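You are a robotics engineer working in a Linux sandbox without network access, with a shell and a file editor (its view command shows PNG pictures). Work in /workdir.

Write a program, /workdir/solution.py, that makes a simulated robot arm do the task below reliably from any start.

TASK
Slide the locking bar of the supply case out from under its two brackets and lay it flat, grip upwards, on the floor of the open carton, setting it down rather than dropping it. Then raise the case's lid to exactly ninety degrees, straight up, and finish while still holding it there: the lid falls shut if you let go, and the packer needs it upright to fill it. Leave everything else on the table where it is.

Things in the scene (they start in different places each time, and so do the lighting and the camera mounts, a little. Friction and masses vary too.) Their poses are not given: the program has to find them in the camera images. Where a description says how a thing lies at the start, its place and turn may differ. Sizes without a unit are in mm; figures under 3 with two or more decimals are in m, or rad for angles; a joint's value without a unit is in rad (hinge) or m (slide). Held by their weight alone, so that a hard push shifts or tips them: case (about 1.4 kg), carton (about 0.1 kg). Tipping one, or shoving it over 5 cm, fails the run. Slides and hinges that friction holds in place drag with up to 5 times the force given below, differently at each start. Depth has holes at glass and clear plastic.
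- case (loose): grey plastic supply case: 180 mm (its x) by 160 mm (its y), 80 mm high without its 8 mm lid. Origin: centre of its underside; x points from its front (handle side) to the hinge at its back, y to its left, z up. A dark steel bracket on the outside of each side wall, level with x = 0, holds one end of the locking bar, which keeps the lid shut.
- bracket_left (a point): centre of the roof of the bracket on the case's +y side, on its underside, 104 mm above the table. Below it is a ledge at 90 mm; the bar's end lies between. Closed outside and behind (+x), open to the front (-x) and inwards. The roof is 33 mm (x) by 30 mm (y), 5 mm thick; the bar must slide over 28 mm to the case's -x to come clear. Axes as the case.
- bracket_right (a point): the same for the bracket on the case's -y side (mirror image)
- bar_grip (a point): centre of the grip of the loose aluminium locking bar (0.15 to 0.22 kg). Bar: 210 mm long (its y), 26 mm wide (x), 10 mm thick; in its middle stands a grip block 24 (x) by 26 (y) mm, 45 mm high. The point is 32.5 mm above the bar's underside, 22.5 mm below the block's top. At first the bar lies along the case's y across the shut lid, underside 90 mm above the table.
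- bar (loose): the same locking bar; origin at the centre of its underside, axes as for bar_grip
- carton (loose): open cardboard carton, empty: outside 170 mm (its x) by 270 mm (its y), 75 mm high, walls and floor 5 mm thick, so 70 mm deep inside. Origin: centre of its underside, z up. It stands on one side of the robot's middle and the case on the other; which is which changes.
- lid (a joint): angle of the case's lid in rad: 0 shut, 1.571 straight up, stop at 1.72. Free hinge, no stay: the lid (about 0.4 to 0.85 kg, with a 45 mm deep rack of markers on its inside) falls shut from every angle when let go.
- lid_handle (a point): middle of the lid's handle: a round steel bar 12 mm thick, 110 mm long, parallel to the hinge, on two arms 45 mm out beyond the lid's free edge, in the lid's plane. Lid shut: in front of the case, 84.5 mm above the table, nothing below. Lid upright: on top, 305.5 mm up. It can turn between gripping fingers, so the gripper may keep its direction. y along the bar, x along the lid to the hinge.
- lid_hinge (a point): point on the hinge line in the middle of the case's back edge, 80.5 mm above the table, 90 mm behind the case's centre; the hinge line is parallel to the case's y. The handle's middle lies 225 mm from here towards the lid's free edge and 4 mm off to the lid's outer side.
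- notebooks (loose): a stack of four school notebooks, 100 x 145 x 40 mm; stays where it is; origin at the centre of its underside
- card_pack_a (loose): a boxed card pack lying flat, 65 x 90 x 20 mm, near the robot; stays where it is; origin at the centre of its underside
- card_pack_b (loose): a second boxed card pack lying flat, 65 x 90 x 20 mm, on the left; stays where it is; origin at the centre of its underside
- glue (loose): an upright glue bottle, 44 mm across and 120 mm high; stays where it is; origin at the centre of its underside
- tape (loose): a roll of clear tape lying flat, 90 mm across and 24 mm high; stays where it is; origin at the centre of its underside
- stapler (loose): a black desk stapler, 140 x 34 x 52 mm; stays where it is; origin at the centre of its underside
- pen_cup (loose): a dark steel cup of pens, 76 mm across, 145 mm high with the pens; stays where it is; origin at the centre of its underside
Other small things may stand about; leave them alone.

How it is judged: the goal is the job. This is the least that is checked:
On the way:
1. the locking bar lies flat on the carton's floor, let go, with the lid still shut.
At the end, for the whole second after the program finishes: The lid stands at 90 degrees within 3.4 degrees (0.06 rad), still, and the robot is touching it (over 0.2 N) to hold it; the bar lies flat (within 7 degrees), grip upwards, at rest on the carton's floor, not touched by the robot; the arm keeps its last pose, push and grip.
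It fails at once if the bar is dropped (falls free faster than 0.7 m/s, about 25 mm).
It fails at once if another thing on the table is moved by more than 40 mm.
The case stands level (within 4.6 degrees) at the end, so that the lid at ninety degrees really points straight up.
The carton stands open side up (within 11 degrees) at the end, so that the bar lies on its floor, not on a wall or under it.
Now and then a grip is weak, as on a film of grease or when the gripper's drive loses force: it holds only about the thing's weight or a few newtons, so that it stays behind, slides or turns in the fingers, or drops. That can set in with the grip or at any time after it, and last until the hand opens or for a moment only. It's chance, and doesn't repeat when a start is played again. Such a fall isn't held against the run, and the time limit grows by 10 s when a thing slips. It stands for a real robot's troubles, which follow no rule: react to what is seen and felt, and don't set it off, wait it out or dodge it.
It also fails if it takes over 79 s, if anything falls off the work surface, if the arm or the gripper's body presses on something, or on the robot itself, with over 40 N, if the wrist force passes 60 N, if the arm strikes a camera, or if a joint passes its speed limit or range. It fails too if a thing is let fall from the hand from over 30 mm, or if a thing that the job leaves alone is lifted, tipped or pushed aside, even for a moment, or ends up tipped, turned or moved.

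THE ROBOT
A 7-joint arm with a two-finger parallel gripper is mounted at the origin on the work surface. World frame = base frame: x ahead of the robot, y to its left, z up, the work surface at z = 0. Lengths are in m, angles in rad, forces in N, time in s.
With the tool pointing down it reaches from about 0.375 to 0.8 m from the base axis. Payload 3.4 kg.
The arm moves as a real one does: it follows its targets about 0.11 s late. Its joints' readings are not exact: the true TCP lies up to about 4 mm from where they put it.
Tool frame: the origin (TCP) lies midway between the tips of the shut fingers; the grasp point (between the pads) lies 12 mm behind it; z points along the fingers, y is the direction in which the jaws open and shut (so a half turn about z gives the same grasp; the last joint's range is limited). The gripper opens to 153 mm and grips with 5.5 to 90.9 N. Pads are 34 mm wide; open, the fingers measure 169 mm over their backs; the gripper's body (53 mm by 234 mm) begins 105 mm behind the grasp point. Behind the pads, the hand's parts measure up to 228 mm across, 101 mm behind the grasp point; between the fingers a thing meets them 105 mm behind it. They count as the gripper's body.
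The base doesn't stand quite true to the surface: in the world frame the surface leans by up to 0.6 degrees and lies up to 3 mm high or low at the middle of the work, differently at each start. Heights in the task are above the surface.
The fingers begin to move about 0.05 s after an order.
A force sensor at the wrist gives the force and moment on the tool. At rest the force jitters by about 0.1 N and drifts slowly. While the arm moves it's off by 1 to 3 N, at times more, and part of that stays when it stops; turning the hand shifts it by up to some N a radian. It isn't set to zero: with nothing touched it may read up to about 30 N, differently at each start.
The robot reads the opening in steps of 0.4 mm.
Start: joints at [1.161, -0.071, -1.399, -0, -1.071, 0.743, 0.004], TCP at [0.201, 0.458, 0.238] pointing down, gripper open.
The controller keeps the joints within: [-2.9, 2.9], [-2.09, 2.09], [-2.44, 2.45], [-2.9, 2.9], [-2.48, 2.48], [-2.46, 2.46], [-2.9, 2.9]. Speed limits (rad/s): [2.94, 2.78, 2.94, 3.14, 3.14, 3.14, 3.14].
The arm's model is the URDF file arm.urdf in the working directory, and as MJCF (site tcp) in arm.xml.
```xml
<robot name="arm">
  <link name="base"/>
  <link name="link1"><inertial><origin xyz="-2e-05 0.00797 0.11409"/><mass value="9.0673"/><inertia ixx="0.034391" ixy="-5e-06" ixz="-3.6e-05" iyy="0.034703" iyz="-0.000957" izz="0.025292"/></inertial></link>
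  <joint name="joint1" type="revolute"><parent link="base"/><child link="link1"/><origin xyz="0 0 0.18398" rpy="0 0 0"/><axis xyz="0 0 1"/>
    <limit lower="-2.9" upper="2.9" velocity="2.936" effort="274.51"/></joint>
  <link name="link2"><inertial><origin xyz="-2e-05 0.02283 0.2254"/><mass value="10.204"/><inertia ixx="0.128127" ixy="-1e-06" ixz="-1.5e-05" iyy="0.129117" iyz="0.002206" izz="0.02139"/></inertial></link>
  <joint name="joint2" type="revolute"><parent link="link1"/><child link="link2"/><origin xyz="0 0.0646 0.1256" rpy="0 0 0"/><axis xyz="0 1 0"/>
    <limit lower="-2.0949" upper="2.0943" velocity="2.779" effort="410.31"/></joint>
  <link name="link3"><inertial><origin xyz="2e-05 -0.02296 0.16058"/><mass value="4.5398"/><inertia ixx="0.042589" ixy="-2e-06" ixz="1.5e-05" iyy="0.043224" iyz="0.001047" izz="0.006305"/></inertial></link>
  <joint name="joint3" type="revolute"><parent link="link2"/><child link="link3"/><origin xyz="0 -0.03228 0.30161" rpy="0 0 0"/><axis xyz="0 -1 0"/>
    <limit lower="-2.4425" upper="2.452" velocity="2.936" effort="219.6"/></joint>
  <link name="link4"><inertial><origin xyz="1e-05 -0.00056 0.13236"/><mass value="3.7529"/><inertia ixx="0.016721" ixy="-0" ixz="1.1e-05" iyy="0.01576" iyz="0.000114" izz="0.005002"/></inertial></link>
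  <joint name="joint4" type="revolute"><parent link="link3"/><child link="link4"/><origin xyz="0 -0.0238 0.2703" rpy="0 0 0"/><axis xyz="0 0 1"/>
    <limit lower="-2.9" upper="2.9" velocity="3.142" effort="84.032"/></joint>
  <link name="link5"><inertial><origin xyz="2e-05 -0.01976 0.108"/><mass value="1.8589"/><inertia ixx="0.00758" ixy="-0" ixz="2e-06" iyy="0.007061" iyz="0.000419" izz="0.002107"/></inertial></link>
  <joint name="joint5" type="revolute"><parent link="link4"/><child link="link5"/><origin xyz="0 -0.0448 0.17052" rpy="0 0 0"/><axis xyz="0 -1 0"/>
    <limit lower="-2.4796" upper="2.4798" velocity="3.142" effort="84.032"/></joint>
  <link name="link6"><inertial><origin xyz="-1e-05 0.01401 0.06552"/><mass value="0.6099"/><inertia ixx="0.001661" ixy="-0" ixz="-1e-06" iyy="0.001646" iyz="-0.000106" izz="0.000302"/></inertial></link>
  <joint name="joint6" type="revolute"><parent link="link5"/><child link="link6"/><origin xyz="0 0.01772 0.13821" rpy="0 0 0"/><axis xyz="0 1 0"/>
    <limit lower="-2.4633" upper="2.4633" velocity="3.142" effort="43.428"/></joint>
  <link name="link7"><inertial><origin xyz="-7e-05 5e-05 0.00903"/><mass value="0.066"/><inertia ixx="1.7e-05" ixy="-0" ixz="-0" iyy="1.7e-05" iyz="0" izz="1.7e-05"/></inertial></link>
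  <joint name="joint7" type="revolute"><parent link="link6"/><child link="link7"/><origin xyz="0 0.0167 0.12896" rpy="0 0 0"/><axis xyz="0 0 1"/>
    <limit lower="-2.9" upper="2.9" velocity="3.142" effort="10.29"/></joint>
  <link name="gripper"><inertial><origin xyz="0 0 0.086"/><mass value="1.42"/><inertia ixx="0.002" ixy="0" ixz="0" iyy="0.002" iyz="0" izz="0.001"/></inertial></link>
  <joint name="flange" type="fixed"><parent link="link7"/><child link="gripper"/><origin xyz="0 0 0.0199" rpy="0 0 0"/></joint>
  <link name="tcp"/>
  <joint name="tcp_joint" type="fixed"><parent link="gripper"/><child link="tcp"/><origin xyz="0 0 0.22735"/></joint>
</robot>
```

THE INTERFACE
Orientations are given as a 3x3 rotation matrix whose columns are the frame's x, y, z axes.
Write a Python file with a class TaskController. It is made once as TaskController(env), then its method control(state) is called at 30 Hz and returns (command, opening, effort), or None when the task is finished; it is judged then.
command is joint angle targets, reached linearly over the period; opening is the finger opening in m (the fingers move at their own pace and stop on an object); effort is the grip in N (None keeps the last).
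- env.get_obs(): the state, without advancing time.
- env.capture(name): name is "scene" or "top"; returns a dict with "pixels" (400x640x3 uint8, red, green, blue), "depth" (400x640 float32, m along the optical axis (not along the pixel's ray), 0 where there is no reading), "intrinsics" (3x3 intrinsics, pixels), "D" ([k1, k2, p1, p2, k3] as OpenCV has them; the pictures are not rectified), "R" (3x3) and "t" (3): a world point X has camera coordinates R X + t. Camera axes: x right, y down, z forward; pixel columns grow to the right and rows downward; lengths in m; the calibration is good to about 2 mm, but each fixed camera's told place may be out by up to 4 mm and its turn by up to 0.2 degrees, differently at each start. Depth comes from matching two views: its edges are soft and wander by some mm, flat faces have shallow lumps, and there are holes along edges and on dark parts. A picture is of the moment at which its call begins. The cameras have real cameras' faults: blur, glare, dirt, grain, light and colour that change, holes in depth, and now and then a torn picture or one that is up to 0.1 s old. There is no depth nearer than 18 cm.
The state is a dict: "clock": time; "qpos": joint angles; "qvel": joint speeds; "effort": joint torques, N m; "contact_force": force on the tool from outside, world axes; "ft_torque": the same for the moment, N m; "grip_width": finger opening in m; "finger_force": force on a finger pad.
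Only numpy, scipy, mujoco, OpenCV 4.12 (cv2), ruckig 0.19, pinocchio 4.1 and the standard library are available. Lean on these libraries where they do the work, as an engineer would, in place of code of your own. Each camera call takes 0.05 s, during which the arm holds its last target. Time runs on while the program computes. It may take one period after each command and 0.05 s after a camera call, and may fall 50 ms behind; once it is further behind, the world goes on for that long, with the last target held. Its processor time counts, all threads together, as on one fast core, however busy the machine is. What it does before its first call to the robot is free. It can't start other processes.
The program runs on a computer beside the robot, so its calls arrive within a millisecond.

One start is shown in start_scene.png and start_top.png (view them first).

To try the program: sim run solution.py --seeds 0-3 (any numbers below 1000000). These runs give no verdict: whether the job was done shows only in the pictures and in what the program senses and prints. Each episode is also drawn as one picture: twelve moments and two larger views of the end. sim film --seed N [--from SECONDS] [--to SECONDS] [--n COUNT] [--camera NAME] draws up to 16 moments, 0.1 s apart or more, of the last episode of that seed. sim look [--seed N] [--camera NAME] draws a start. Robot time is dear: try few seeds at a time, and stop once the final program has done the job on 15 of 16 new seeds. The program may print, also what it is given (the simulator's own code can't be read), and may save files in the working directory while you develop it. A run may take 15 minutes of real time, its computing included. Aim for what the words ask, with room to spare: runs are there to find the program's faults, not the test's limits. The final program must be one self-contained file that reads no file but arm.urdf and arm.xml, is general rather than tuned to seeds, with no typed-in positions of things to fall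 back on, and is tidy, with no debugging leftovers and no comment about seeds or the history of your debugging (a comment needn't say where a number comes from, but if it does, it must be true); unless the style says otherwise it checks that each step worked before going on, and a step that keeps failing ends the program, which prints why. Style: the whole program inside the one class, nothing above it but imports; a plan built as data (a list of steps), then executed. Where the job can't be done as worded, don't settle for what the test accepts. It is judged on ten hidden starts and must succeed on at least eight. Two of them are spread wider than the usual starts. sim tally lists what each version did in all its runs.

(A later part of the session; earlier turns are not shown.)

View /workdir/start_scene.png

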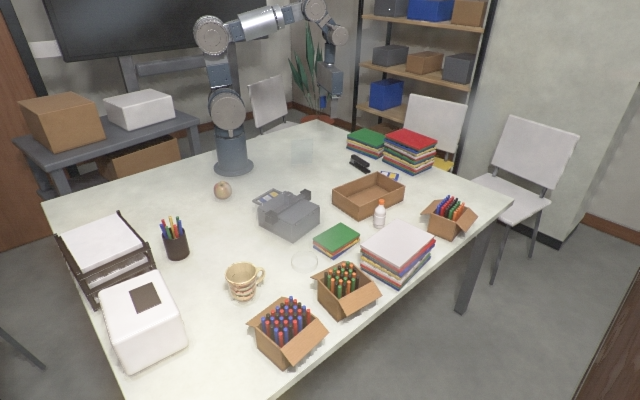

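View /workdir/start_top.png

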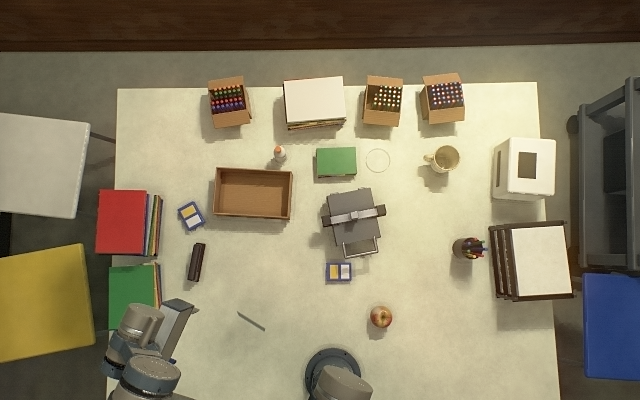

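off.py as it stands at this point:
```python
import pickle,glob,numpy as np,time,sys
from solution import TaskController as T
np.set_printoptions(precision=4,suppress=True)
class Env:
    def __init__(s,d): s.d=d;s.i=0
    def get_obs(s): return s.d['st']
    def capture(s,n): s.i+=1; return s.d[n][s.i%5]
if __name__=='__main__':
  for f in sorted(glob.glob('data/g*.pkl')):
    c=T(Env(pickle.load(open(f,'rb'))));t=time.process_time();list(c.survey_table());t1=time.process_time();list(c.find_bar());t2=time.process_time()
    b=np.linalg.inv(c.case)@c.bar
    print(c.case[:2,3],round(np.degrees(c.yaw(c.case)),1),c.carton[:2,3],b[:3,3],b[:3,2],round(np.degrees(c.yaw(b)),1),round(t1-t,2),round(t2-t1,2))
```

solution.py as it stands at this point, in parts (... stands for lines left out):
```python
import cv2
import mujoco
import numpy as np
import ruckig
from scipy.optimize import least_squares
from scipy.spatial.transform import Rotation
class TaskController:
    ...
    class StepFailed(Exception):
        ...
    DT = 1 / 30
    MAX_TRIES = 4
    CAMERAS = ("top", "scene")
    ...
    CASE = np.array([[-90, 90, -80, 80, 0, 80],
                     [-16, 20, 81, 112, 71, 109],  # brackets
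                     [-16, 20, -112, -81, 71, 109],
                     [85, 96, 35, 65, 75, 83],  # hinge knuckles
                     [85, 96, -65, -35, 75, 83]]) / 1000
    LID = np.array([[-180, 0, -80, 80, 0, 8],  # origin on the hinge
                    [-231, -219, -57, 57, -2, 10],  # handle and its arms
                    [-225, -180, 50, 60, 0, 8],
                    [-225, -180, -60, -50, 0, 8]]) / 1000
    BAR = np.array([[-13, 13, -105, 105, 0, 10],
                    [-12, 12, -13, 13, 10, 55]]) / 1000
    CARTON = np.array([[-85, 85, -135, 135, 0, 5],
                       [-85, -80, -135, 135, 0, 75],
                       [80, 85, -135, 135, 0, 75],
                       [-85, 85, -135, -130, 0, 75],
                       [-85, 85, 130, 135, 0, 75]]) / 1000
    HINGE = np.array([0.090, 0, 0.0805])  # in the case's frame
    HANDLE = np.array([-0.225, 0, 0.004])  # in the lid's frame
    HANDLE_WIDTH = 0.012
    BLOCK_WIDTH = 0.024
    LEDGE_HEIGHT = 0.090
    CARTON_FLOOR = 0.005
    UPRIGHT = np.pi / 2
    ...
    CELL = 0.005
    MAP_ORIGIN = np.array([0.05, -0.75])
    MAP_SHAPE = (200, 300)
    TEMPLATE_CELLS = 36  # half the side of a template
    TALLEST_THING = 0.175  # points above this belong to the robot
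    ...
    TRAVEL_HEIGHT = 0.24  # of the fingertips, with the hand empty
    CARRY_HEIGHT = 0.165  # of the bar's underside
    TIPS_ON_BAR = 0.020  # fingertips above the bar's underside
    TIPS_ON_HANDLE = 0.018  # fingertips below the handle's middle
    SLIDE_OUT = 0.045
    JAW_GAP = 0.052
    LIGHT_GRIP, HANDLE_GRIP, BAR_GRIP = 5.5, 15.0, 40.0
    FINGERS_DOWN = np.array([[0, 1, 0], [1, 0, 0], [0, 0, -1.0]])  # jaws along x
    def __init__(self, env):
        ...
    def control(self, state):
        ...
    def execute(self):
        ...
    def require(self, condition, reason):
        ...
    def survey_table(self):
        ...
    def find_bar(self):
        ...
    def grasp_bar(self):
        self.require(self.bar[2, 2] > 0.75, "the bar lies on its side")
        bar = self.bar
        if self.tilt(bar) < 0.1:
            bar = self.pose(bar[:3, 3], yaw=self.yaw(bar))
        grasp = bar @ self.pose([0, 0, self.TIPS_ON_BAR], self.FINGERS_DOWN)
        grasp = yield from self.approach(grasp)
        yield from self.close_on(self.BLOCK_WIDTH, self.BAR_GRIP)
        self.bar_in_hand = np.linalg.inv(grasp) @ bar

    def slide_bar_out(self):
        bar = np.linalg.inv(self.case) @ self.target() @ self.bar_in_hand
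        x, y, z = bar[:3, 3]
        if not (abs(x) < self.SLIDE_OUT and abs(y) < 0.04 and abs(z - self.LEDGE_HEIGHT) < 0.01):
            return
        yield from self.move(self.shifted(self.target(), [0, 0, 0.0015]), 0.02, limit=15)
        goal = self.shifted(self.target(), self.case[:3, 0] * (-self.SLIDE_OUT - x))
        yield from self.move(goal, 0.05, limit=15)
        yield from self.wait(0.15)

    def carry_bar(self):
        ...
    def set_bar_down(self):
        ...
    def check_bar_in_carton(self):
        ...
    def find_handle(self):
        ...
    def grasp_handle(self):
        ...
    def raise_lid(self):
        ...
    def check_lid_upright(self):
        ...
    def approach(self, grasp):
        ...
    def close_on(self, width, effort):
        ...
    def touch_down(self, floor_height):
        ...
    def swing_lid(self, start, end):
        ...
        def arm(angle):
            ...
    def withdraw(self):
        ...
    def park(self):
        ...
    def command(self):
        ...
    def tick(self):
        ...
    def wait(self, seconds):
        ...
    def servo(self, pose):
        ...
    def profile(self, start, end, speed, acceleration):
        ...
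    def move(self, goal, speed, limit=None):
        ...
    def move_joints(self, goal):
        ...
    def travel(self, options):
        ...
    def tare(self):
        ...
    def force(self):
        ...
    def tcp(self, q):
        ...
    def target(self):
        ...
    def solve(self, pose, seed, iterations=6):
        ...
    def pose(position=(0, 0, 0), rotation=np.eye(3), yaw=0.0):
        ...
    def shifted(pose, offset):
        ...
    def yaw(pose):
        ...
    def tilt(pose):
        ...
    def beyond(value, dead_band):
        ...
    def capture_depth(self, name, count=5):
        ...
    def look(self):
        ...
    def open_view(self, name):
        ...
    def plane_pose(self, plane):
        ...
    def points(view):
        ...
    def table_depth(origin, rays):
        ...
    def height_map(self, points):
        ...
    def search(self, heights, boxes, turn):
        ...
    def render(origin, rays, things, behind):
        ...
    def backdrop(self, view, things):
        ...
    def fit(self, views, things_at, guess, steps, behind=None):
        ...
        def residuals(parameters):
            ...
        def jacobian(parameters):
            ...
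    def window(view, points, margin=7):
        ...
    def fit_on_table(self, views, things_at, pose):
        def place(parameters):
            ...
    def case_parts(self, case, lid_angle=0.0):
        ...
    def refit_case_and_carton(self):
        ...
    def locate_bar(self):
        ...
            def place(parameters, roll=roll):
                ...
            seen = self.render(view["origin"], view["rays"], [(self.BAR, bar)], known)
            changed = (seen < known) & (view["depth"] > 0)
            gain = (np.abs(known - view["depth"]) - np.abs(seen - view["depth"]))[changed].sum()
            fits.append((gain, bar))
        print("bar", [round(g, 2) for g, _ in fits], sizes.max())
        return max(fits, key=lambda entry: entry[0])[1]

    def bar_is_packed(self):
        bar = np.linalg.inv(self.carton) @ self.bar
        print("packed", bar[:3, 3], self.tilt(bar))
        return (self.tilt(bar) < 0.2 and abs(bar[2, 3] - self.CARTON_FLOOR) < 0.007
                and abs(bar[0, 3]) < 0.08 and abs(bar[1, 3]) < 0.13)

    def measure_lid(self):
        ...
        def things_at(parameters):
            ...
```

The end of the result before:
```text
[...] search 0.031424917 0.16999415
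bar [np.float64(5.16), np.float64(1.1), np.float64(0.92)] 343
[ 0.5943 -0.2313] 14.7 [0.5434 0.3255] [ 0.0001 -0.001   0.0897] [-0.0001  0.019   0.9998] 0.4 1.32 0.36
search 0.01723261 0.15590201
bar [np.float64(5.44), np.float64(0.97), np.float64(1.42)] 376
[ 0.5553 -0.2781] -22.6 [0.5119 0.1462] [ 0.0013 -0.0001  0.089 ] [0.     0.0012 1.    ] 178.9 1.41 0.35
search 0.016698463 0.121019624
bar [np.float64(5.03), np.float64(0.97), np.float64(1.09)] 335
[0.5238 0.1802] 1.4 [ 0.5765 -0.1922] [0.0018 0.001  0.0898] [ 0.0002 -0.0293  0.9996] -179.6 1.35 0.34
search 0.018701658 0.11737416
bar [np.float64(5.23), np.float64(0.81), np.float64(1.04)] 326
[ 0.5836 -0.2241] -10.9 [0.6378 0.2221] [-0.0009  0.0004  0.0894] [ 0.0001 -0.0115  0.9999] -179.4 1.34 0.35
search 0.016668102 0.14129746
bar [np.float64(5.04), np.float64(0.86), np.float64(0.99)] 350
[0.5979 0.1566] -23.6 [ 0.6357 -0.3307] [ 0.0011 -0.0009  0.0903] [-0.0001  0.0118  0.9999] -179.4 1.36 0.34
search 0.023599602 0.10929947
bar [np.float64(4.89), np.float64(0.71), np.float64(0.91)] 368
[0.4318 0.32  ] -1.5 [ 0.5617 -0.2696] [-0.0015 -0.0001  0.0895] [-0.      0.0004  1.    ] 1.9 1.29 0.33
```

```bash
cd /workdir; export OPENBLAS_NUM_THREADS=1; python3 - <<'E'
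s=open('solution.py').read()
def rep(a,b):
    global s
    assert s.count(a)==1,a
    s=s.replace(a,b)
rep('''        fits = []
''','''        edges = cv2.morphologyEx(known, cv2.MORPH_GRADIENT, np.ones((5, 5))) > 0.04
        view = dict(view, depth=np.where(edges & (new == 0), 0, view["depth"]))
        fits = []
''')
rep('''        if self.tilt(bar) < 0.1:
''','''        if self.is_at_brackets(bar):
            bar = self.case @ self.pose([*(np.linalg.inv(self.case) @ bar)[:2, 3], self.LEDGE_HEIGHT])
        elif self.tilt(bar) < 0.1:
''')
rep('''        bar = np.linalg.inv(self.case) @ self.target() @ self.bar_in_hand
        x, y, z = bar[:3, 3]
        if not (abs(x) < self.SLIDE_OUT and abs(y) < 0.04 and abs(z - self.LEDGE_HEIGHT) < 0.01):
            return
''','''        bar = self.target() @ self.bar_in_hand
        if not self.is_at_brackets(bar):
            return
        x = (np.linalg.inv(self.case) @ bar)[0, 3]
''')
rep('''    def bar_is_packed(self):''','''    def is_at_brackets(self, bar):
        bar = np.linalg.inv(self.case) @ bar
        x, y, z = bar[:3, 3]
        return (abs(x) < self.SLIDE_OUT and abs(y) < 0.02 and abs(z - self.LEDGE_HEIGHT) < 0.008
                and abs(bar[1, 1]) > np.cos(0.3))

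    def bar_is_packed(self):''')
open('solution.py','w').write(s)
E
python3 off.py | grep '^\['
cat > tail.py <<'E'


import pickle as _p, time as _t
_Base = TaskController
class TaskController(_Base):
    def __init__(s, env):
        np.set_printoptions(precision=4, suppress=True, linewidth=150)
        s.log=[]; s.caps=[]; s.cur=''
        super().__init__(env)
        w={}
        def wrap(f):
            def g():
                s.cur=f.__name__; s.marks.append(f"{f.__name__}@{s.env.get_obs()['clock']:.1f}")
                yield from f()
            g.__name__=f.__name__; return g
        s.marks=[]
        for a,_ in s.plan: w[a.__name__]=wrap(a)
        s.plan=[(w[a.__name__],w[b.__name__]) for a,b in s.plan]
    def capture_depth(s,name,*a):
        r=super().capture_depth(name,*a); s.caps.append((s.cur,name,r[0].astype('f4'),r[1])); return r
    def inject(s,st,r): return r
    def control(s, st):
        r=super().control(st)
        if r is not None: r=s.inject(st,r)
        s.log.append((s.cur,st,s.q.copy(),s.force_zero.copy(),s.opening,s.effort))
        if r is None:
            tag=f"{abs(s.case[1,3])*1e4:.0f}"
            print(' '.join(s.marks)); print('tag',tag,'case',s.case[:2,3],round(s.yaw(s.case),2),'carton',s.carton[:2,3],round(s.yaw(s.carton),2))
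            _p.dump(dict(log=s.log,caps=s.caps,table=s.table,case=s.case,carton=s.carton,views=s.views),open(f'data/r{tag}.pkl','wb'))
        return r
E
cat solution.py tail.py > dev.py; unset OPENBLAS_NUM_THREADS; sim run dev.py --seeds 0-0; ls pics
```

```text
[0.4935 0.2654] -24.5 [ 0.5286 -0.2448] [ 0.0009 -0.001   0.0894] [-0.    -0.002  1.   ] 179.8 1.24 0.34
[0.5778 0.1776] 2.8 [ 0.6349 -0.2024] [ 0.0012 -0.0006  0.0902] [0.0004 0.0085 1.    ] 177.6 1.27 0.3
[0.5805 0.2604] -9.5 [ 0.583  -0.2803] [0.002  0.0017 0.0878] [-0.     -0.019   0.9998] 179.9 1.36 0.35
[ 0.4576 -0.2989] 17.8 [0.6327 0.3298] [0.0012 0.0004 0.0902] [-0.     0.001  1.   ] 1.5 1.3 0.38
[0.6098 0.1565] -30.2 [ 0.4953 -0.247 ] [ 0.0004 -0.003   0.0896] [-0.      0.0113  0.9999] -179.8 1.27 0.36
[ 0.5943 -0.2313] 14.7 [0.5434 0.3255] [ 0.0001 -0.001   0.0897] [-0.      0.0174  0.9998] 0.0 1.31 0.38
[ 0.5553 -0.2781] -22.6 [0.5119 0.1462] [ 0.0013 -0.      0.0891] [-0.     -0.0016  1.    ] 179.4 1.32 0.36
[0.5238 0.1802] 1.4 [ 0.5765 -0.1922] [0.0017 0.0008 0.0897] [ 0.0002 -0.0247  0.9997] -179.5 1.35 0.35
[ 0.5836 -0.2241] -10.9 [0.6378 0.2221] [-0.0009  0.0003  0.0895] [ 0.0002 -0.0114  0.9999] -178.9 1.37 0.37
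[0.5979 0.1566] -23.6 [ 0.6357 -0.3307] [ 0.0011 -0.0007  0.0901] [-0.0001  0.0074  1.    ] -179.4 1.31 0.31
[0.4318 0.32  ] -1.5 [ 0.5617 -0.2696] [-0.0016 -0.0013  0.0897] [-0.001   0.023   0.9997] 2.4 1.3 0.33
seed 0: ran (36.18 s, 0.92 s of it while the program computed)
  peaks (forces smoothed over 0.04 s; joint_speed as a share of its limit): {'wrist_N': 8.58, 'joint_speed': 0.48}
  printed:
    search 0.0136095695 0.12828657
    bar [np.float64(5.19), np.float64(0.97), np.float64(0.93)] 344
    bar [np.float64(4.39), np.float64(0.0), np.float64(0.71)] 357
    packed [-0.0027  0.0048  0.0037] 0.0038065914122884983
    stretch 0.005704265047941123 -2.4474728446092e-06
    lid [0.0231 1.4851]
    Done after 34.9 s.
    survey_table@0.0 find_bar@1.1 grasp_bar@1.4 slide_bar_out@7.4 carry_bar@9.2 set_bar_down@12.8 check_bar_in_carton@19.2 find_handle@21.8 grasp_handle@21.9 raise_lid@28.8 check_lid_upright@34.1
    tag 2651 case [0.4933 0.2651] -0.43 carton [ 0.5284 -0.2449] 0.13
seed 0 drawn, picture: /workdir/pics/film_13_0.png
1 run
avg.png
d.png
film_13_0.png
tops.png
```

View /workdir/pics/film_13_0.png

```bash
cd /workdir; cat > lg.py <<'E'
import pickle,sys,numpy as np
from off import T,Env
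d=pickle.load(open(f'data/r{sys.argv[1]}.pkl','rb'));c=T(Env({'st':d['log'][0][1]}));c.table=d['table'];I=np.linalg.inv(d['case'])
np.set_printoptions(precision=1,suppress=True,linewidth=170,floatmode='fixed')
for i,(n,st,q,f0,o,e) in enumerate(d['log']):
    if float(sys.argv[2])<=st['clock']<=float(sys.argv[3]) and i%int(sys.argv[4])==0:
        print(f"{st['clock']:.2f} {n[:12]:12}",(I@c.tcp(q))[:3,3]*1e3,(I@c.tcp(st['qpos']))[:3,3]*1e3,'F',I[:3,:3]@(st['contact_force']-f0),f"w {st['grip_width']*1e3:.1f} o {o*1e3:.0f} ff {st['finger_force']:.1f}")
E
python3 lg.py 2651 4.5 19 4; python3 lg.py 2651 26 35 4
```

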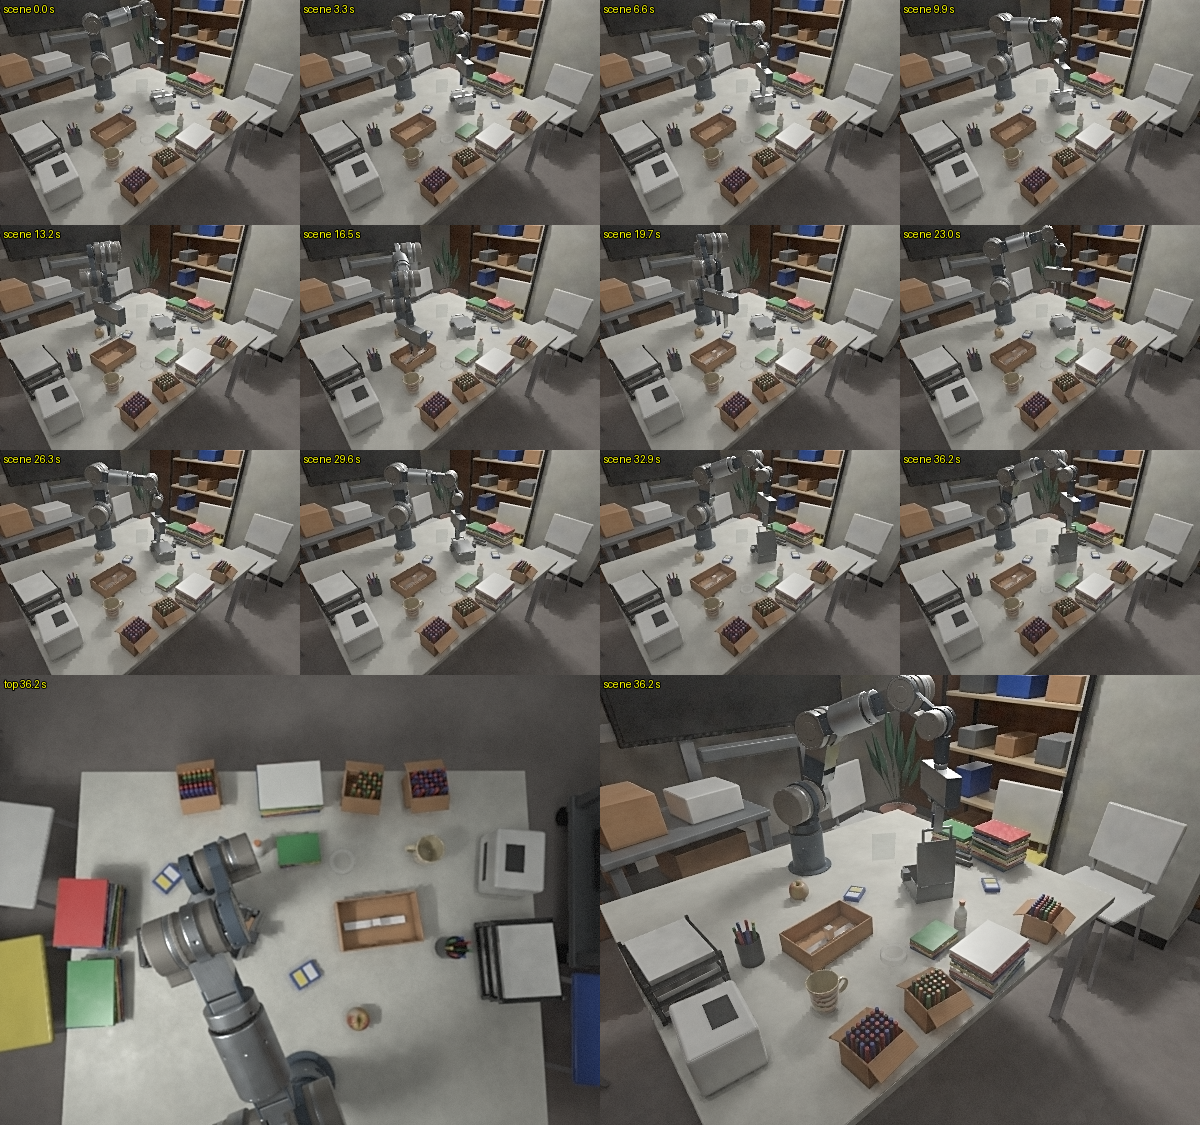

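```text
4.62 grasp_bar    [  1.0  -0.6 121.2] [  1.3  -0.8 129.3] F [ 0.4 -0.4 -0.3] w 52.1 o 52 ff 0.0
4.75 grasp_bar    [  1.0  -0.6 114.0] [  1.2  -0.7 121.3] F [ 0.3 -0.9  0.5] w 52.1 o 52 ff 0.0
4.88 grasp_bar    [  1.0  -0.6 110.4] [  0.9  -0.8 113.9] F [ 0.8 -0.4 -0.1] w 52.1 o 52 ff 0.0
5.02 grasp_bar    [  1.0  -0.6 110.0] [  0.7  -1.0 110.0] F [ 0.4 -0.2 -0.7] w 52.1 o 52 ff 0.0
5.15 grasp_bar    [  1.0  -0.6 110.0] [  0.9  -0.7 109.7] F [-0.0 -0.1 -0.3] w 52.1 o 52 ff 0.0
5.28 grasp_bar    [  1.0  -0.6 110.0] [  1.0  -0.7 109.8] F [ 0.3  0.0 -0.3] w 52.1 o 52 ff 0.0
5.42 grasp_bar    [  1.0  -0.6 110.0] [  1.0  -0.6 109.8] F [-0.1  0.0 -0.3] w 51.7 o 49 ff 0.0
5.55 grasp_bar    [  1.0  -0.6 110.0] [  1.0  -0.6 109.8] F [ 0.1 -0.1  0.2] w 48.2 o 45 ff 0.0
5.68 grasp_bar    [  1.0  -0.6 110.0] [  1.0  -0.6 109.9] F [ 0.1 -0.0  0.1] w 44.3 o 41 ff 0.0
5.82 grasp_bar    [  1.0  -0.6 110.0] [  1.0  -0.6 109.9] F [ 0.1  0.2 -0.1] w 40.4 o 37 ff 0.0
5.95 grasp_bar    [  1.0  -0.6 110.0] [  1.0  -0.6 109.9] F [ 0.1 -0.1 -0.1] w 36.5 o 33 ff 0.0
6.08 grasp_bar    [  1.0  -0.6 110.0] [  1.0  -0.6 109.9] F [ 0.0  0.0 -0.2] w 32.5 o 29 ff 0.0
6.22 grasp_bar    [  1.0  -0.6 110.0] [  1.0  -0.6 109.9] F [-0.1 -0.2 -0.1] w 28.2 o 25 ff 0.0
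6.35 grasp_bar    [  1.0  -0.6 110.0] [  1.0  -0.6 109.9] F [-0.1  0.0  0.2] w 24.3 o 21 ff 0.0
6.48 grasp_bar    [  1.0  -0.6 110.0] [  1.0  -0.6 110.0] F [-0.1  0.1 -1.2] w 23.9 o 17 ff 5.5
6.62 grasp_bar    [  1.0  -0.6 110.0] [  1.0  -0.6 109.9] F [-0.1  0.3 -1.2] w 23.9 o 13 ff 5.5
6.75 grasp_bar    [  1.0  -0.6 110.0] [  1.0  -0.6 110.0] F [ 0.1  0.2 -1.0] w 23.9 o 9 ff 5.5
6.88 grasp_bar    [  1.0  -0.6 110.0] [  1.0  -0.6 109.9] F [-0.1  0.0 -1.3] w 23.9 o 5 ff 5.5
7.02 grasp_bar    [  1.0  -0.6 110.0] [  1.0  -0.5 110.0] F [-0.1  0.1 -1.3] w 23.9 o 1 ff 5.5
7.15 grasp_bar    [  1.0  -0.6 110.0] [  1.0  -0.5 110.0] F [-0.1 -0.0 -1.4] w 23.9 o 0 ff 5.5
7.28 grasp_bar    [  1.0  -0.6 110.0] [  1.0  -0.6 110.0] F [ 0.1  0.2 -1.5] w 23.9 o 0 ff 40.0
7.42 slide_bar_ou [  1.0  -0.6 110.0] [  1.0  -0.6 110.0] F [-0.1  0.0 -1.7] w 23.9 o 0 ff 40.0
7.55 slide_bar_ou [  1.0  -0.6 110.4] [  1.0  -0.5 110.0] F [-0.0  0.0 -1.4] w 23.9 o 0 ff 40.0
7.68 slide_bar_ou [  1.0  -0.6 111.3] [  1.1  -0.4 110.2] F [-0.3 -0.2 -2.0] w 23.9 o 0 ff 40.0
7.82 slide_bar_ou [  1.0  -0.6 111.5] [  1.5   0.0 111.2] F [ 0.0  0.6 -2.1] w 23.9 o 0 ff 40.0
7.95 slide_bar_ou [  0.3  -0.6 111.5] [  1.4  -0.0 111.7] F [ 0.1  0.3 -1.9] w 23.9 o 0 ff 40.0
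8.08 slide_bar_ou [ -3.7  -0.5 111.5] [  0.7  -0.2 112.0] F [ 0.6  0.6 -1.9] w 23.9 o 0 ff 40.0
8.22 slide_bar_ou [-10.7  -0.5 111.5] [ -3.4  -0.4 112.0] F [-0.2  0.1 -1.6] w 23.9 o 0 ff 40.0
8.35 slide_bar_ou [-18.0  -0.5 111.5] [-10.7  -0.7 111.6] F [-0.2 -1.3 -1.2] w 23.9 o 0 ff 40.0
8.48 slide_bar_ou [-25.3  -0.5 111.5] [-18.4  -0.7 111.5] F [-0.0 -0.3 -1.4] w 23.9 o 0 ff 40.0
8.62 slide_bar_ou [-32.6  -0.5 111.5] [-25.5  -0.5 111.6] F [ 0.7 -1.0 -2.5] w 23.9 o 0 ff 40.0
8.75 slide_bar_ou [-39.7  -0.5 111.5] [-32.7  -0.5 111.6] F [ 0.8  0.7 -1.7] w 23.9 o 0 ff 40.0
8.88 slide_bar_ou [-44.0  -0.5 111.5] [-39.7  -0.5 111.5] F [-0.4 -0.0 -2.5] w 23.9 o 0 ff 40.0
9.02 slide_bar_ou [-44.9  -0.5 111.5] [-44.2  -0.5 111.6] F [-0.4 -0.2 -1.6] w 23.9 o 0 ff 40.0
9.15 slide_bar_ou [-44.9  -0.5 111.5] [-45.0  -0.4 111.6] F [ 0.1 -0.2 -2.1] w 23.9 o 0 ff 40.0
9.28 carry_bar    [-44.9  -0.5 111.7] [-44.9  -0.5 111.5] F [ 0.0 -0.2 -2.0] w 23.9 o 0 ff 40.0
9.42 carry_bar    [-44.9  -0.5 113.9] [-45.0  -0.5 111.6] F [ 0.0 -0.2 -2.2] w 23.9 o 0 ff 40.0
9.55 carry_bar    [-44.9  -0.5 118.7] [-45.1  -0.7 113.0] F [ 0.3 -0.0 -2.8] w 23.9 o 0 ff 40.0
9.68 carry_bar    [-44.9  -0.5 124.0] [-45.1  -0.6 118.0] F [ 0.7 -0.2 -1.8] w 23.9 o 0 ff 40.0
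9.82 carry_bar    [-44.9  -0.5 129.3] [-44.8  -0.0 124.2] F [ 0.4  0.2 -2.3] w 23.9 o 0 ff 40.0
9.95 carry_bar    [-44.9  -0.5 134.1] [-44.8  -0.2 129.6] F [-0.3  0.2 -2.1] w 23.9 o 0 ff 40.0
10.08 carry_bar    [-44.9  -0.5 136.3] [-44.8  -0.3 134.1] F [ 0.0  0.6 -1.9] w 23.9 o 0 ff 40.0
10.22 carry_bar    [-44.9  -0.5 136.5] [-44.7  -0.2 136.5] F [-0.2  0.1 -1.8] w 23.9 o 0 ff 40.0
10.35 carry_bar    [-44.9  -0.5 140.1] [-44.9  -0.5 136.7] F [ 0.4 -0.1 -2.4] w 23.9 o 0 ff 40.0
10.48 carry_bar    [-44.9  -0.5 153.5] [-45.7  -1.8 139.1] F [ 0.6  0.2 -3.0] w 23.9 o 0 ff 40.0
10.62 carry_bar    [-44.9  -0.5 171.3] [-45.7  -1.8 152.1] F [ 1.1 -1.0 -2.9] w 23.9 o 0 ff 40.0
10.75 carry_bar    [-44.9  -0.5 182.8] [-44.3   0.4 172.1] F [ 0.5 -1.4 -0.1] w 23.9 o 0 ff 40.0
10.88 carry_bar    [-44.9  -0.5 185.0] [-43.4   1.6 185.2] F [ 0.2 -0.0 -0.2] w 23.9 o 0 ff 40.0
11.02 carry_bar    [-43.9  -1.0 185.0] [-44.3   0.3 186.3] F [ 0.4 -0.1 -1.8] w 23.9 o 0 ff 40.0
11.15 carry_bar    [-33.4  -6.8 185.1] [-44.0  -1.6 184.8] F [-1.4  0.2 -2.7] w 23.9 o 0 ff 40.0
11.28 carry_bar    [-10.0 -20.9 185.3] [-34.8  -7.7 184.1] F [-2.3  0.2 -1.9] w 23.9 o 0 ff 40.0
11.42 carry_bar    [ 25.3 -45.4 185.5] [-12.0 -21.2 184.3] F [-0.5 -1.3 -4.6] w 23.9 o 0 ff 40.0
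11.55 carry_bar    [ 69.9 -83.1 185.7] [ 22.9 -45.2 184.7] F [-1.9  0.4 -2.5] w 23.9 o 0 ff 40.0
11.68 carry_bar    [ 115.1 -131.1  185.9] [ 67.1 -82.0 184.8] F [ 0.1 -1.9  0.8] w 23.9 o 0 ff 40.0
11.82 carry_bar    [ 154.6 -184.9  186.0] [ 112.7 -129.9  185.0] F [-1.8 -2.6 -0.8] w 23.9 o 0 ff 40.0
11.95 carry_bar    [ 187.8 -243.7  186.0] [ 152.8 -183.9  185.0] F [ 3.4 -0.1 -3.0] w 23.9 o 0 ff 40.0
12.08 carry_bar    [ 213.8 -306.5  185.8] [ 186.1 -242.5  185.0] F [ 0.2  0.8 -3.4] w 23.9 o 0 ff 40.0
12.22 carry_bar    [ 230.4 -364.6  185.5] [ 212.2 -305.0  184.8] F [-0.0 -2.6 -0.4] w 23.9 o 0 ff 40.0
12.35 carry_bar    [ 238.8 -408.6  185.3] [ 229.2 -364.1  184.5] F [-0.7 -0.3 -3.2] w 23.9 o 0 ff 40.0
12.48 carry_bar    [ 242.3 -436.8  185.1] [ 237.7 -409.3  184.2] F [-4.2 -1.6 -1.3] w 23.9 o 0 ff 40.0
12.62 carry_bar    [ 243.3 -448.5  185.0] [ 241.1 -438.0  184.0] F [-3.4 -2.5 -0.8] w 23.9 o 0 ff 40.0
12.75 set_bar_down [ 243.4 -449.4  185.0] [ 242.2 -450.1  184.0] F [-3.2 -3.3 -1.4] w 23.9 o 0 ff 40.0
12.88 set_bar_down [ 243.4 -449.4  185.0] [ 242.7 -450.0  184.3] F [-2.9 -1.4 -1.7] w 23.9 o 0 ff 40.0
13.02 set_bar_down [ 243.4 -449.4  185.0] [ 242.9 -448.7  184.4] F [-2.1 -1.4 -2.0] w 23.9 o 0 ff 40.0
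13.15 set_bar_down [ 243.4 -449.4  183.5] [ 243.2 -448.6  184.6] F [ 0.1  0.0 -0.0] w 23.9 o 0 ff 40.0
13.28 set_bar_down [ 243.4 -449.4  174.7] [ 243.7 -448.6  184.0] F [-0.5 -0.3  0.1] w 23.9 o 0 ff 40.0
13.42 set_bar_down [ 243.4 -449.4  159.5] [ 244.8 -448.8  176.6] F [-0.1  1.0  1.2] w 23.9 o 0 ff 40.0
13.55 set_bar_down [ 243.4 -449.4  143.5] [ 243.4 -449.1  160.2] F [-1.1  0.8  0.0] w 23.9 o 0 ff 40.0
13.68 set_bar_down [ 243.4 -449.4  127.5] [ 242.2 -449.4  142.4] F [ 0.3  0.6 -0.2] w 23.9 o 0 ff 40.0
13.82 set_bar_down [ 243.4 -449.4  111.5] [ 242.9 -449.4  127.0] F [-0.7 -1.3 -0.4] w 23.9 o 0 ff 40.0
13.95 set_bar_down [ 243.4 -449.4   95.5] [ 243.4 -449.5  111.7] F [-1.7 -0.9  0.7] w 23.9 o 0 ff 40.0
14.08 set_bar_down [ 243.4 -449.4   79.7] [ 243.4 -449.6   95.6] F [-0.9  0.5  1.7] w 23.9 o 0 ff 40.0
14.22 set_bar_down [ 243.4 -449.4   68.4] [ 243.2 -449.7   79.8] F [ 0.4  0.1 -0.7] w 23.9 o 0 ff 40.0
14.35 set_bar_down [ 243.4 -449.4   65.0] [ 242.2 -449.8   67.7] F [-0.2  0.1 -1.1] w 23.9 o 0 ff 40.0
14.48 set_bar_down [ 243.4 -449.4   65.0] [ 242.6 -449.8   64.4] F [-0.4  0.0 -0.1] w 23.9 o 0 ff 40.0
14.62 set_bar_down [ 243.4 -449.4   65.0] [ 243.4 -449.7   64.8] F [-0.2 -0.2 -0.1] w 23.9 o 0 ff 40.0
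14.75 set_bar_down [ 243.4 -449.4   64.3] [ 243.6 -449.6   65.1] F [-0.0 -0.1  0.0] w 23.9 o 0 ff 40.0
14.88 set_bar_down [ 243.4 -449.4   61.7] [ 244.2 -449.5   65.1] F [-0.0 -0.4 -0.3] w 23.9 o 0 ff 40.0
15.02 set_bar_down [ 243.4 -449.4   59.0] [ 244.5 -449.4   63.2] F [-0.2 -0.6 -0.4] w 23.9 o 0 ff 40.0
15.15 set_bar_down [ 243.4 -449.4   56.3] [ 243.6 -449.4   59.5] F [-1.1  0.2 -0.1] w 23.9 o 0 ff 40.0
15.28 set_bar_down [ 243.4 -449.4   53.7] [ 243.3 -449.5   56.3] F [ 0.0  0.4 -0.0] w 23.9 o 0 ff 40.0
15.42 set_bar_down [ 243.4 -449.4   51.0] [ 243.4 -449.5   53.7] F [-0.2 -0.4  0.5] w 23.9 o 0 ff 40.0
15.55 set_bar_down [ 243.4 -449.4   48.3] [ 243.5 -449.5   51.1] F [ 0.1 -0.6 -0.4] w 23.9 o 0 ff 40.0
15.68 set_bar_down [ 243.4 -449.4   45.7] [ 243.4 -449.4   48.3] F [ 0.8  0.5 -0.3] w 23.9 o 0 ff 40.0
15.82 set_bar_down [ 243.4 -449.4   43.0] [ 243.4 -449.4   45.7] F [0.1 0.3 0.1] w 23.9 o 0 ff 40.0
15.95 set_bar_down [ 243.4 -449.4   40.3] [ 243.4 -449.5   43.0] F [-0.1  0.7 -0.0] w 23.9 o 0 ff 40.0
16.08 set_bar_down [ 243.4 -449.4   37.7] [ 243.4 -449.4   40.4] F [ 0.6  0.2 -0.1] w 23.9 o 0 ff 40.0
16.22 set_bar_down [ 243.4 -449.4   35.0] [ 243.4 -449.5   37.7] F [ 0.2 -0.0 -0.0] w 23.9 o 0 ff 40.0
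16.35 set_bar_down [ 243.4 -449.4   32.3] [ 243.4 -449.5   35.0] F [ 0.1 -0.1  0.2] w 23.9 o 0 ff 40.0
16.48 set_bar_down [ 243.4 -449.4   30.5] [ 243.4 -449.5   32.4] F [ 0.4  0.3 -0.3] w 23.9 o 0 ff 40.0
16.62 set_bar_down [ 243.4 -449.4   29.4] [ 243.2 -449.5   30.3] F [-0.0  0.1 -0.2] w 23.9 o 0 ff 40.0
16.75 set_bar_down [ 243.4 -449.4   28.3] [ 243.4 -449.4   29.4] F [-0.3  0.4  0.0] w 23.9 o 0 ff 40.0
16.88 set_bar_down [ 243.4 -449.4   27.3] [ 243.6 -449.4   28.5] F [0.5 0.3 0.2] w 23.9 o 0 ff 40.0
17.02 set_bar_down [ 243.4 -449.4   26.2] [ 243.5 -449.4   27.4] F [0.1 0.1 0.2] w 23.9 o 0 ff 40.0
17.15 set_bar_down [ 243.4 -449.4   25.1] [ 243.4 -449.4   26.2] F [-0.5  0.3  1.3] w 23.9 o 0 ff 40.0
17.28 set_bar_down [ 243.4 -449.4   25.8] [ 243.6 -449.4   25.6] F [-0.2  0.3  1.2] w 23.9 o 0 ff 5.5
17.42 set_bar_down [ 243.4 -449.4   25.8] [ 243.6 -449.4   25.5] F [-0.6 -0.1  3.8] w 23.9 o 0 ff 5.5
17.55 set_bar_down [ 243.4 -449.4   25.8] [ 243.6 -449.4   25.5] F [0.4 0.4 1.6] w 24.7 o 52 ff 0.0
17.68 set_bar_down [ 243.4 -449.4   25.8] [ 243.5 -449.4   25.5] F [-0.3  0.1  1.8] w 46.6 o 52 ff 0.0
17.82 set_bar_down [ 243.4 -449.4   25.8] [ 243.6 -449.4   25.6] F [-0.1 -0.0  2.0] w 51.7 o 52 ff 0.0
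17.95 set_bar_down [ 243.4 -449.4   25.8] [ 243.6 -449.4   25.5] F [-0.1  0.2  1.8] w 52.1 o 52 ff 0.0
18.08 set_bar_down [ 243.4 -449.4   29.0] [ 243.5 -449.4   25.5] F [0.2 0.2 1.6] w 52.1 o 52 ff 0.0
18.22 set_bar_down [ 243.4 -449.4   47.3] [ 241.9 -449.4   28.1] F [-0.2 -1.3  0.5] w 52.1 o 52 ff 0.0
18.35 set_bar_down [ 243.4 -449.4   79.0] [ 240.6 -449.3   45.1] F [0.4 0.6 1.6] w 52.1 o 52 ff 0.0
18.48 set_bar_down [ 243.4 -449.4  112.3] [ 243.5 -449.1   78.9] F [ 0.4 -1.2  0.2] w 52.1 o 52 ff 0.0
18.62 set_bar_down [ 243.4 -449.4  145.6] [ 245.6 -448.9  115.0] F [-1.1  1.8  2.3] w 52.1 o 52 ff 0.0
18.75 set_bar_down [ 243.4 -449.4  179.0] [ 245.2 -448.8  148.3] F [ 0.5 -0.4  3.3] w 52.1 o 52 ff 0.0
18.88 set_bar_down [ 243.4 -449.4  211.7] [ 244.8 -448.9  181.4] F [-0.2  1.9  2.2] w 52.1 o 52 ff 0.0
26.06 grasp_handle [-135.0    0.0   73.8] [-135.0    0.0   81.8] F [-0.2 -0.8  0.6] w 52.1 o 52 ff 0.0
26.19 grasp_handle [-135.0   -0.0   68.2] [-135.1   -0.1   73.9] F [-0.5 -0.7 -1.0] w 52.1 o 52 ff 0.0
26.32 grasp_handle [-135.0    0.0   66.5] [-135.3   -0.6   67.9] F [ 0.1 -0.4 -0.5] w 52.1 o 52 ff 0.0
26.46 grasp_handle [-135.0    0.0   66.5] [-135.2   -0.4   66.2] F [ 0.1 -0.2  0.1] w 52.1 o 52 ff 0.0
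26.59 grasp_handle [-135.0    0.0   66.5] [-135.1   -0.1   66.3] F [ 0.1 -0.5  0.1] w 52.1 o 52 ff 0.0
26.73 grasp_handle [-135.0    0.0   66.5] [-135.1   -0.1   66.3] F [ 0.1 -0.0 -0.0] w 52.1 o 51 ff 0.0
26.86 grasp_handle [-135.0    0.0   66.5] [-135.1   -0.1   66.3] F [-0.2 -0.2 -0.1] w 50.2 o 47 ff 0.0
26.99 grasp_handle [-135.0    0.0   66.5] [-135.0   -0.1   66.3] F [-0.3 -0.2 -0.3] w 46.3 o 43 ff 0.0
27.12 grasp_handle [-135.0    0.0   66.5] [-135.0   -0.1   66.4] F [-0.0 -0.3 -0.3] w 42.3 o 39 ff 0.0
27.26 grasp_handle [-135.0    0.0   66.5] [-135.1   -0.0   66.4] F [ 0.0 -0.0 -0.3] w 38.4 o 35 ff 0.0
27.39 grasp_handle [-135.0    0.0   66.5] [-135.0   -0.0   66.4] F [-0.1 -0.1 -0.4] w 34.5 o 31 ff 0.0
27.52 grasp_handle [-135.0    0.0   66.5] [-135.0    0.0   66.5] F [ 0.0 -0.0 -0.2] w 30.6 o 27 ff 0.0
27.66 grasp_handle [-135.0    0.0   66.5] [-135.0   -0.0   66.5] F [ 0.0  0.0 -0.0] w 26.3 o 23 ff 0.0
27.79 grasp_handle [-135.0    0.0   66.5] [-135.0    0.0   66.5] F [ 0.0 -0.0 -0.3] w 22.3 o 19 ff 0.0
27.93 grasp_handle [-135.0    0.0   66.5] [-135.0    0.0   66.5] F [-0.1 -0.3 -0.1] w 18.4 o 15 ff 0.0
28.06 grasp_handle [-135.0    0.0   66.5] [-135.0   -0.0   66.5] F [ 0.2  0.0 -0.0] w 14.5 o 11 ff 0.0
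28.19 grasp_handle [-135.2    0.0   66.5] [-135.1    0.0   66.5] F [ 0.1 -0.8 -0.3] w 11.8 o 7 ff 5.5
28.32 grasp_handle [-135.0    0.0   66.5] [-135.1    0.1   66.5] F [ 1.3 -0.9 -2.0] w 11.8 o 3 ff 5.5
28.46 grasp_handle [-134.8    0.0   66.5] [-135.1    0.1   66.5] F [ 0.9 -0.6 -2.1] w 11.8 o 0 ff 5.5
28.59 grasp_handle [-134.8    0.0   66.5] [-135.1    0.0   66.5] F [ 0.6 -0.7 -2.1] w 11.8 o 0 ff 15.0
28.73 grasp_handle [-134.8    0.0   66.5] [-135.1    0.0   66.5] F [ 0.5 -0.7 -2.0] w 11.8 o 0 ff 15.0
28.86 raise_lid    [-134.8    0.0   66.6] [-135.1    0.1   66.5] F [ 0.4 -0.7 -2.0] w 11.8 o 0 ff 15.0
28.99 raise_lid    [-134.8    0.0   68.2] [-135.1    0.1   66.6] F [-0.7 -1.0 -1.9] w 11.8 o 0 ff 15.0
29.12 raise_lid    [-134.6    0.0   71.8] [-135.0    0.3   67.7] F [-0.8  0.1 -2.3] w 11.8 o 0 ff 15.0
29.26 raise_lid    [-134.3    0.0   77.3] [-134.8    0.2   71.4] F [-1.6 -0.1 -2.9] w 11.8 o 0 ff 15.0
29.39 raise_lid    [-133.7    0.0   84.9] [-134.5    0.1   77.2] F [-2.4  0.3 -2.9] w 11.8 o 0 ff 15.0
29.52 raise_lid    [-132.7    0.0   94.3] [-133.9    0.1   84.9] F [-3.1  1.4 -3.8] w 11.8 o 0 ff 15.0
29.66 raise_lid    [-131.0    0.0  104.7] [-132.8    0.1   94.4] F [-1.7  0.2 -3.3] w 11.8 o 0 ff 15.0
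29.79 raise_lid    [-128.9    0.0  115.0] [-131.1    0.1  104.8] F [-2.6  0.7 -2.6] w 11.8 o 0 ff 15.0
29.93 raise_lid    [-126.2    0.0  125.1] [-128.8    0.2  115.2] F [-1.5  0.9 -3.6] w 11.8 o 0 ff 15.0
30.06 raise_lid    [-123.0    0.0  135.2] [-126.2    0.1  125.1] F [-2.2 -0.5 -2.1] w 11.8 o 0 ff 15.0
30.19 raise_lid    [-119.4    0.0  145.0] [-123.1    0.1  135.1] F [-1.9 -0.6 -2.0] w 11.8 o 0 ff 15.0
30.32 raise_lid    [-115.3    0.0  154.7] [-119.4    0.1  145.4] F [-1.7 -0.5 -2.1] w 11.8 o 0 ff 15.0
30.46 raise_lid    [-110.8    0.0  164.2] [-115.3    0.2  155.2] F [-1.7 -0.7 -2.6] w 11.8 o 0 ff 15.0
30.59 raise_lid    [-105.8    0.0  173.5] [-110.8    0.1  164.3] F [-1.0 -0.2 -2.1] w 11.8 o 0 ff 15.0
30.73 raise_lid    [-100.5    0.0  182.5] [-105.8    0.1  173.4] F [-3.6  0.0 -2.1] w 11.8 o 0 ff 15.0
30.86 raise_lid    [-94.7   0.0 191.3] [-100.5    0.0  182.4] F [-3.3  0.2 -1.6] w 11.8 o 0 ff 15.0
30.99 raise_lid    [-88.5  -0.0 199.8] [-94.7   0.0 191.2] F [-2.8  0.4 -0.8] w 11.8 o 0 ff 15.0
31.12 raise_lid    [-81.9   0.0 208.0] [-88.6  -0.2 199.7] F [-1.7  0.3 -1.7] w 11.8 o 0 ff 15.0
31.26 raise_lid    [-74.9   0.0 215.8] [-82.0  -0.3 207.8] F [-2.6  1.4 -2.6] w 11.8 o 0 ff 15.0
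31.39 raise_lid    [-67.6   0.0 223.4] [-75.0  -0.2 215.7] F [-2.8 -0.3 -1.4] w 11.8 o 0 ff 15.0
31.52 raise_lid    [-59.9   0.0 230.6] [-67.6  -0.2 223.2] F [-2.1 -0.1 -1.1] w 11.8 o 0 ff 15.0
31.66 raise_lid    [-51.9   0.0 237.4] [-59.9  -0.2 230.5] F [-2.1  0.7 -0.7] w 11.8 o 0 ff 15.0
31.79 raise_lid    [-43.6  -0.0 243.9] [-51.9  -0.1 237.3] F [-2.5  0.9 -1.5] w 11.8 o 0 ff 15.0
31.93 raise_lid    [-35.0   0.0 249.9] [-43.6  -0.1 243.8] F [-2.9 -0.1 -1.6] w 11.8 o 0 ff 15.0
32.06 raise_lid    [-26.2   0.0 255.6] [-35.0  -0.1 249.9] F [-3.3  0.8  0.3] w 11.8 o 0 ff 15.0
32.19 raise_lid    [-17.0   0.0 260.8] [-26.2  -0.1 255.5] F [-2.3  0.0 -0.5] w 11.8 o 0 ff 15.0
32.33 raise_lid    [ -7.7   0.0 265.6] [-17.1  -0.0 260.7] F [-2.5 -1.1 -1.3] w 11.8 o 0 ff 15.0
32.46 raise_lid    [  1.9   0.0 270.0] [ -7.7   0.0 265.6] F [-3.1  0.2  1.7] w 11.8 o 0 ff 15.0
32.59 raise_lid    [ 11.6   0.0 273.9] [  1.8   0.0 270.0] F [-2.7 -0.9  1.0] w 11.8 o 0 ff 15.0
32.73 raise_lid    [ 21.5   0.0 277.5] [ 11.5   0.1 274.0] F [-2.4  0.5  2.6] w 11.8 o 0 ff 15.0
32.86 raise_lid    [ 31.6   0.0 280.7] [ 21.5   0.1 277.5] F [-2.5 -0.4  1.8] w 11.8 o 0 ff 15.0
32.99 raise_lid    [ 41.8   0.0 283.3] [ 31.5   0.1 280.8] F [-3.3 -0.5  2.6] w 11.8 o 0 ff 15.0
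33.12 raise_lid    [ 52.1   0.0 285.7] [ 41.7   0.1 283.5] F [-3.2  1.0  3.2] w 11.8 o 0 ff 15.0
33.26 raise_lid    [ 62.5   0.0 287.8] [ 52.0   0.1 286.0] F [-2.8  1.1  7.3] w 11.8 o 0 ff 15.0
33.39 raise_lid    [ 72.5   0.0 289.7] [ 62.4   0.1 288.5] F [-4.9 -0.5  7.6] w 11.8 o 0 ff 15.0
33.52 raise_lid    [ 80.8   0.0 291.0] [ 72.6   0.1 290.4] F [-3.6 -1.3  6.6] w 11.8 o 0 ff 15.0
33.66 raise_lid    [ 87.2  -0.0 292.0] [ 81.2   0.1 291.6] F [-1.7 -0.8  7.2] w 11.8 o 0 ff 15.0
33.79 raise_lid    [ 91.5  -0.0 292.5] [ 87.6   0.1 292.3] F [-0.8 -1.0  6.0] w 11.8 o 0 ff 15.0
33.92 raise_lid    [ 93.8  -0.0 292.9] [ 92.0   0.1 292.6] F [-0.9 -0.4  4.5] w 11.8 o 0 ff 15.0
34.06 raise_lid    [ 94.3  -0.0 293.2] [ 94.0   0.1 292.8] F [-0.7  0.2  0.8] w 11.8 o 0 ff 15.0
34.19 check_lid_up [ 94.3  -0.0 293.2] [ 94.3   0.1 292.9] F [-1.1  0.6  0.6] w 11.8 o 0 ff 15.0
34.33 check_lid_up [ 94.3  -0.0 293.2] [ 94.3   0.1 292.8] F [-1.1  1.0 -0.3] w 11.8 o 0 ff 15.0
34.71 check_lid_up [ 94.3  -0.0 293.2] [ 94.2   0.0 292.9] F [-0.7  1.0 -3.2] w 11.8 o 0 ff 15.0
34.84 check_lid_up [ 94.3  -0.0 293.2] [ 94.2  -0.0 292.9] F [-0.6  1.0 -4.7] w 11.8 o 0 ff 15.0
```

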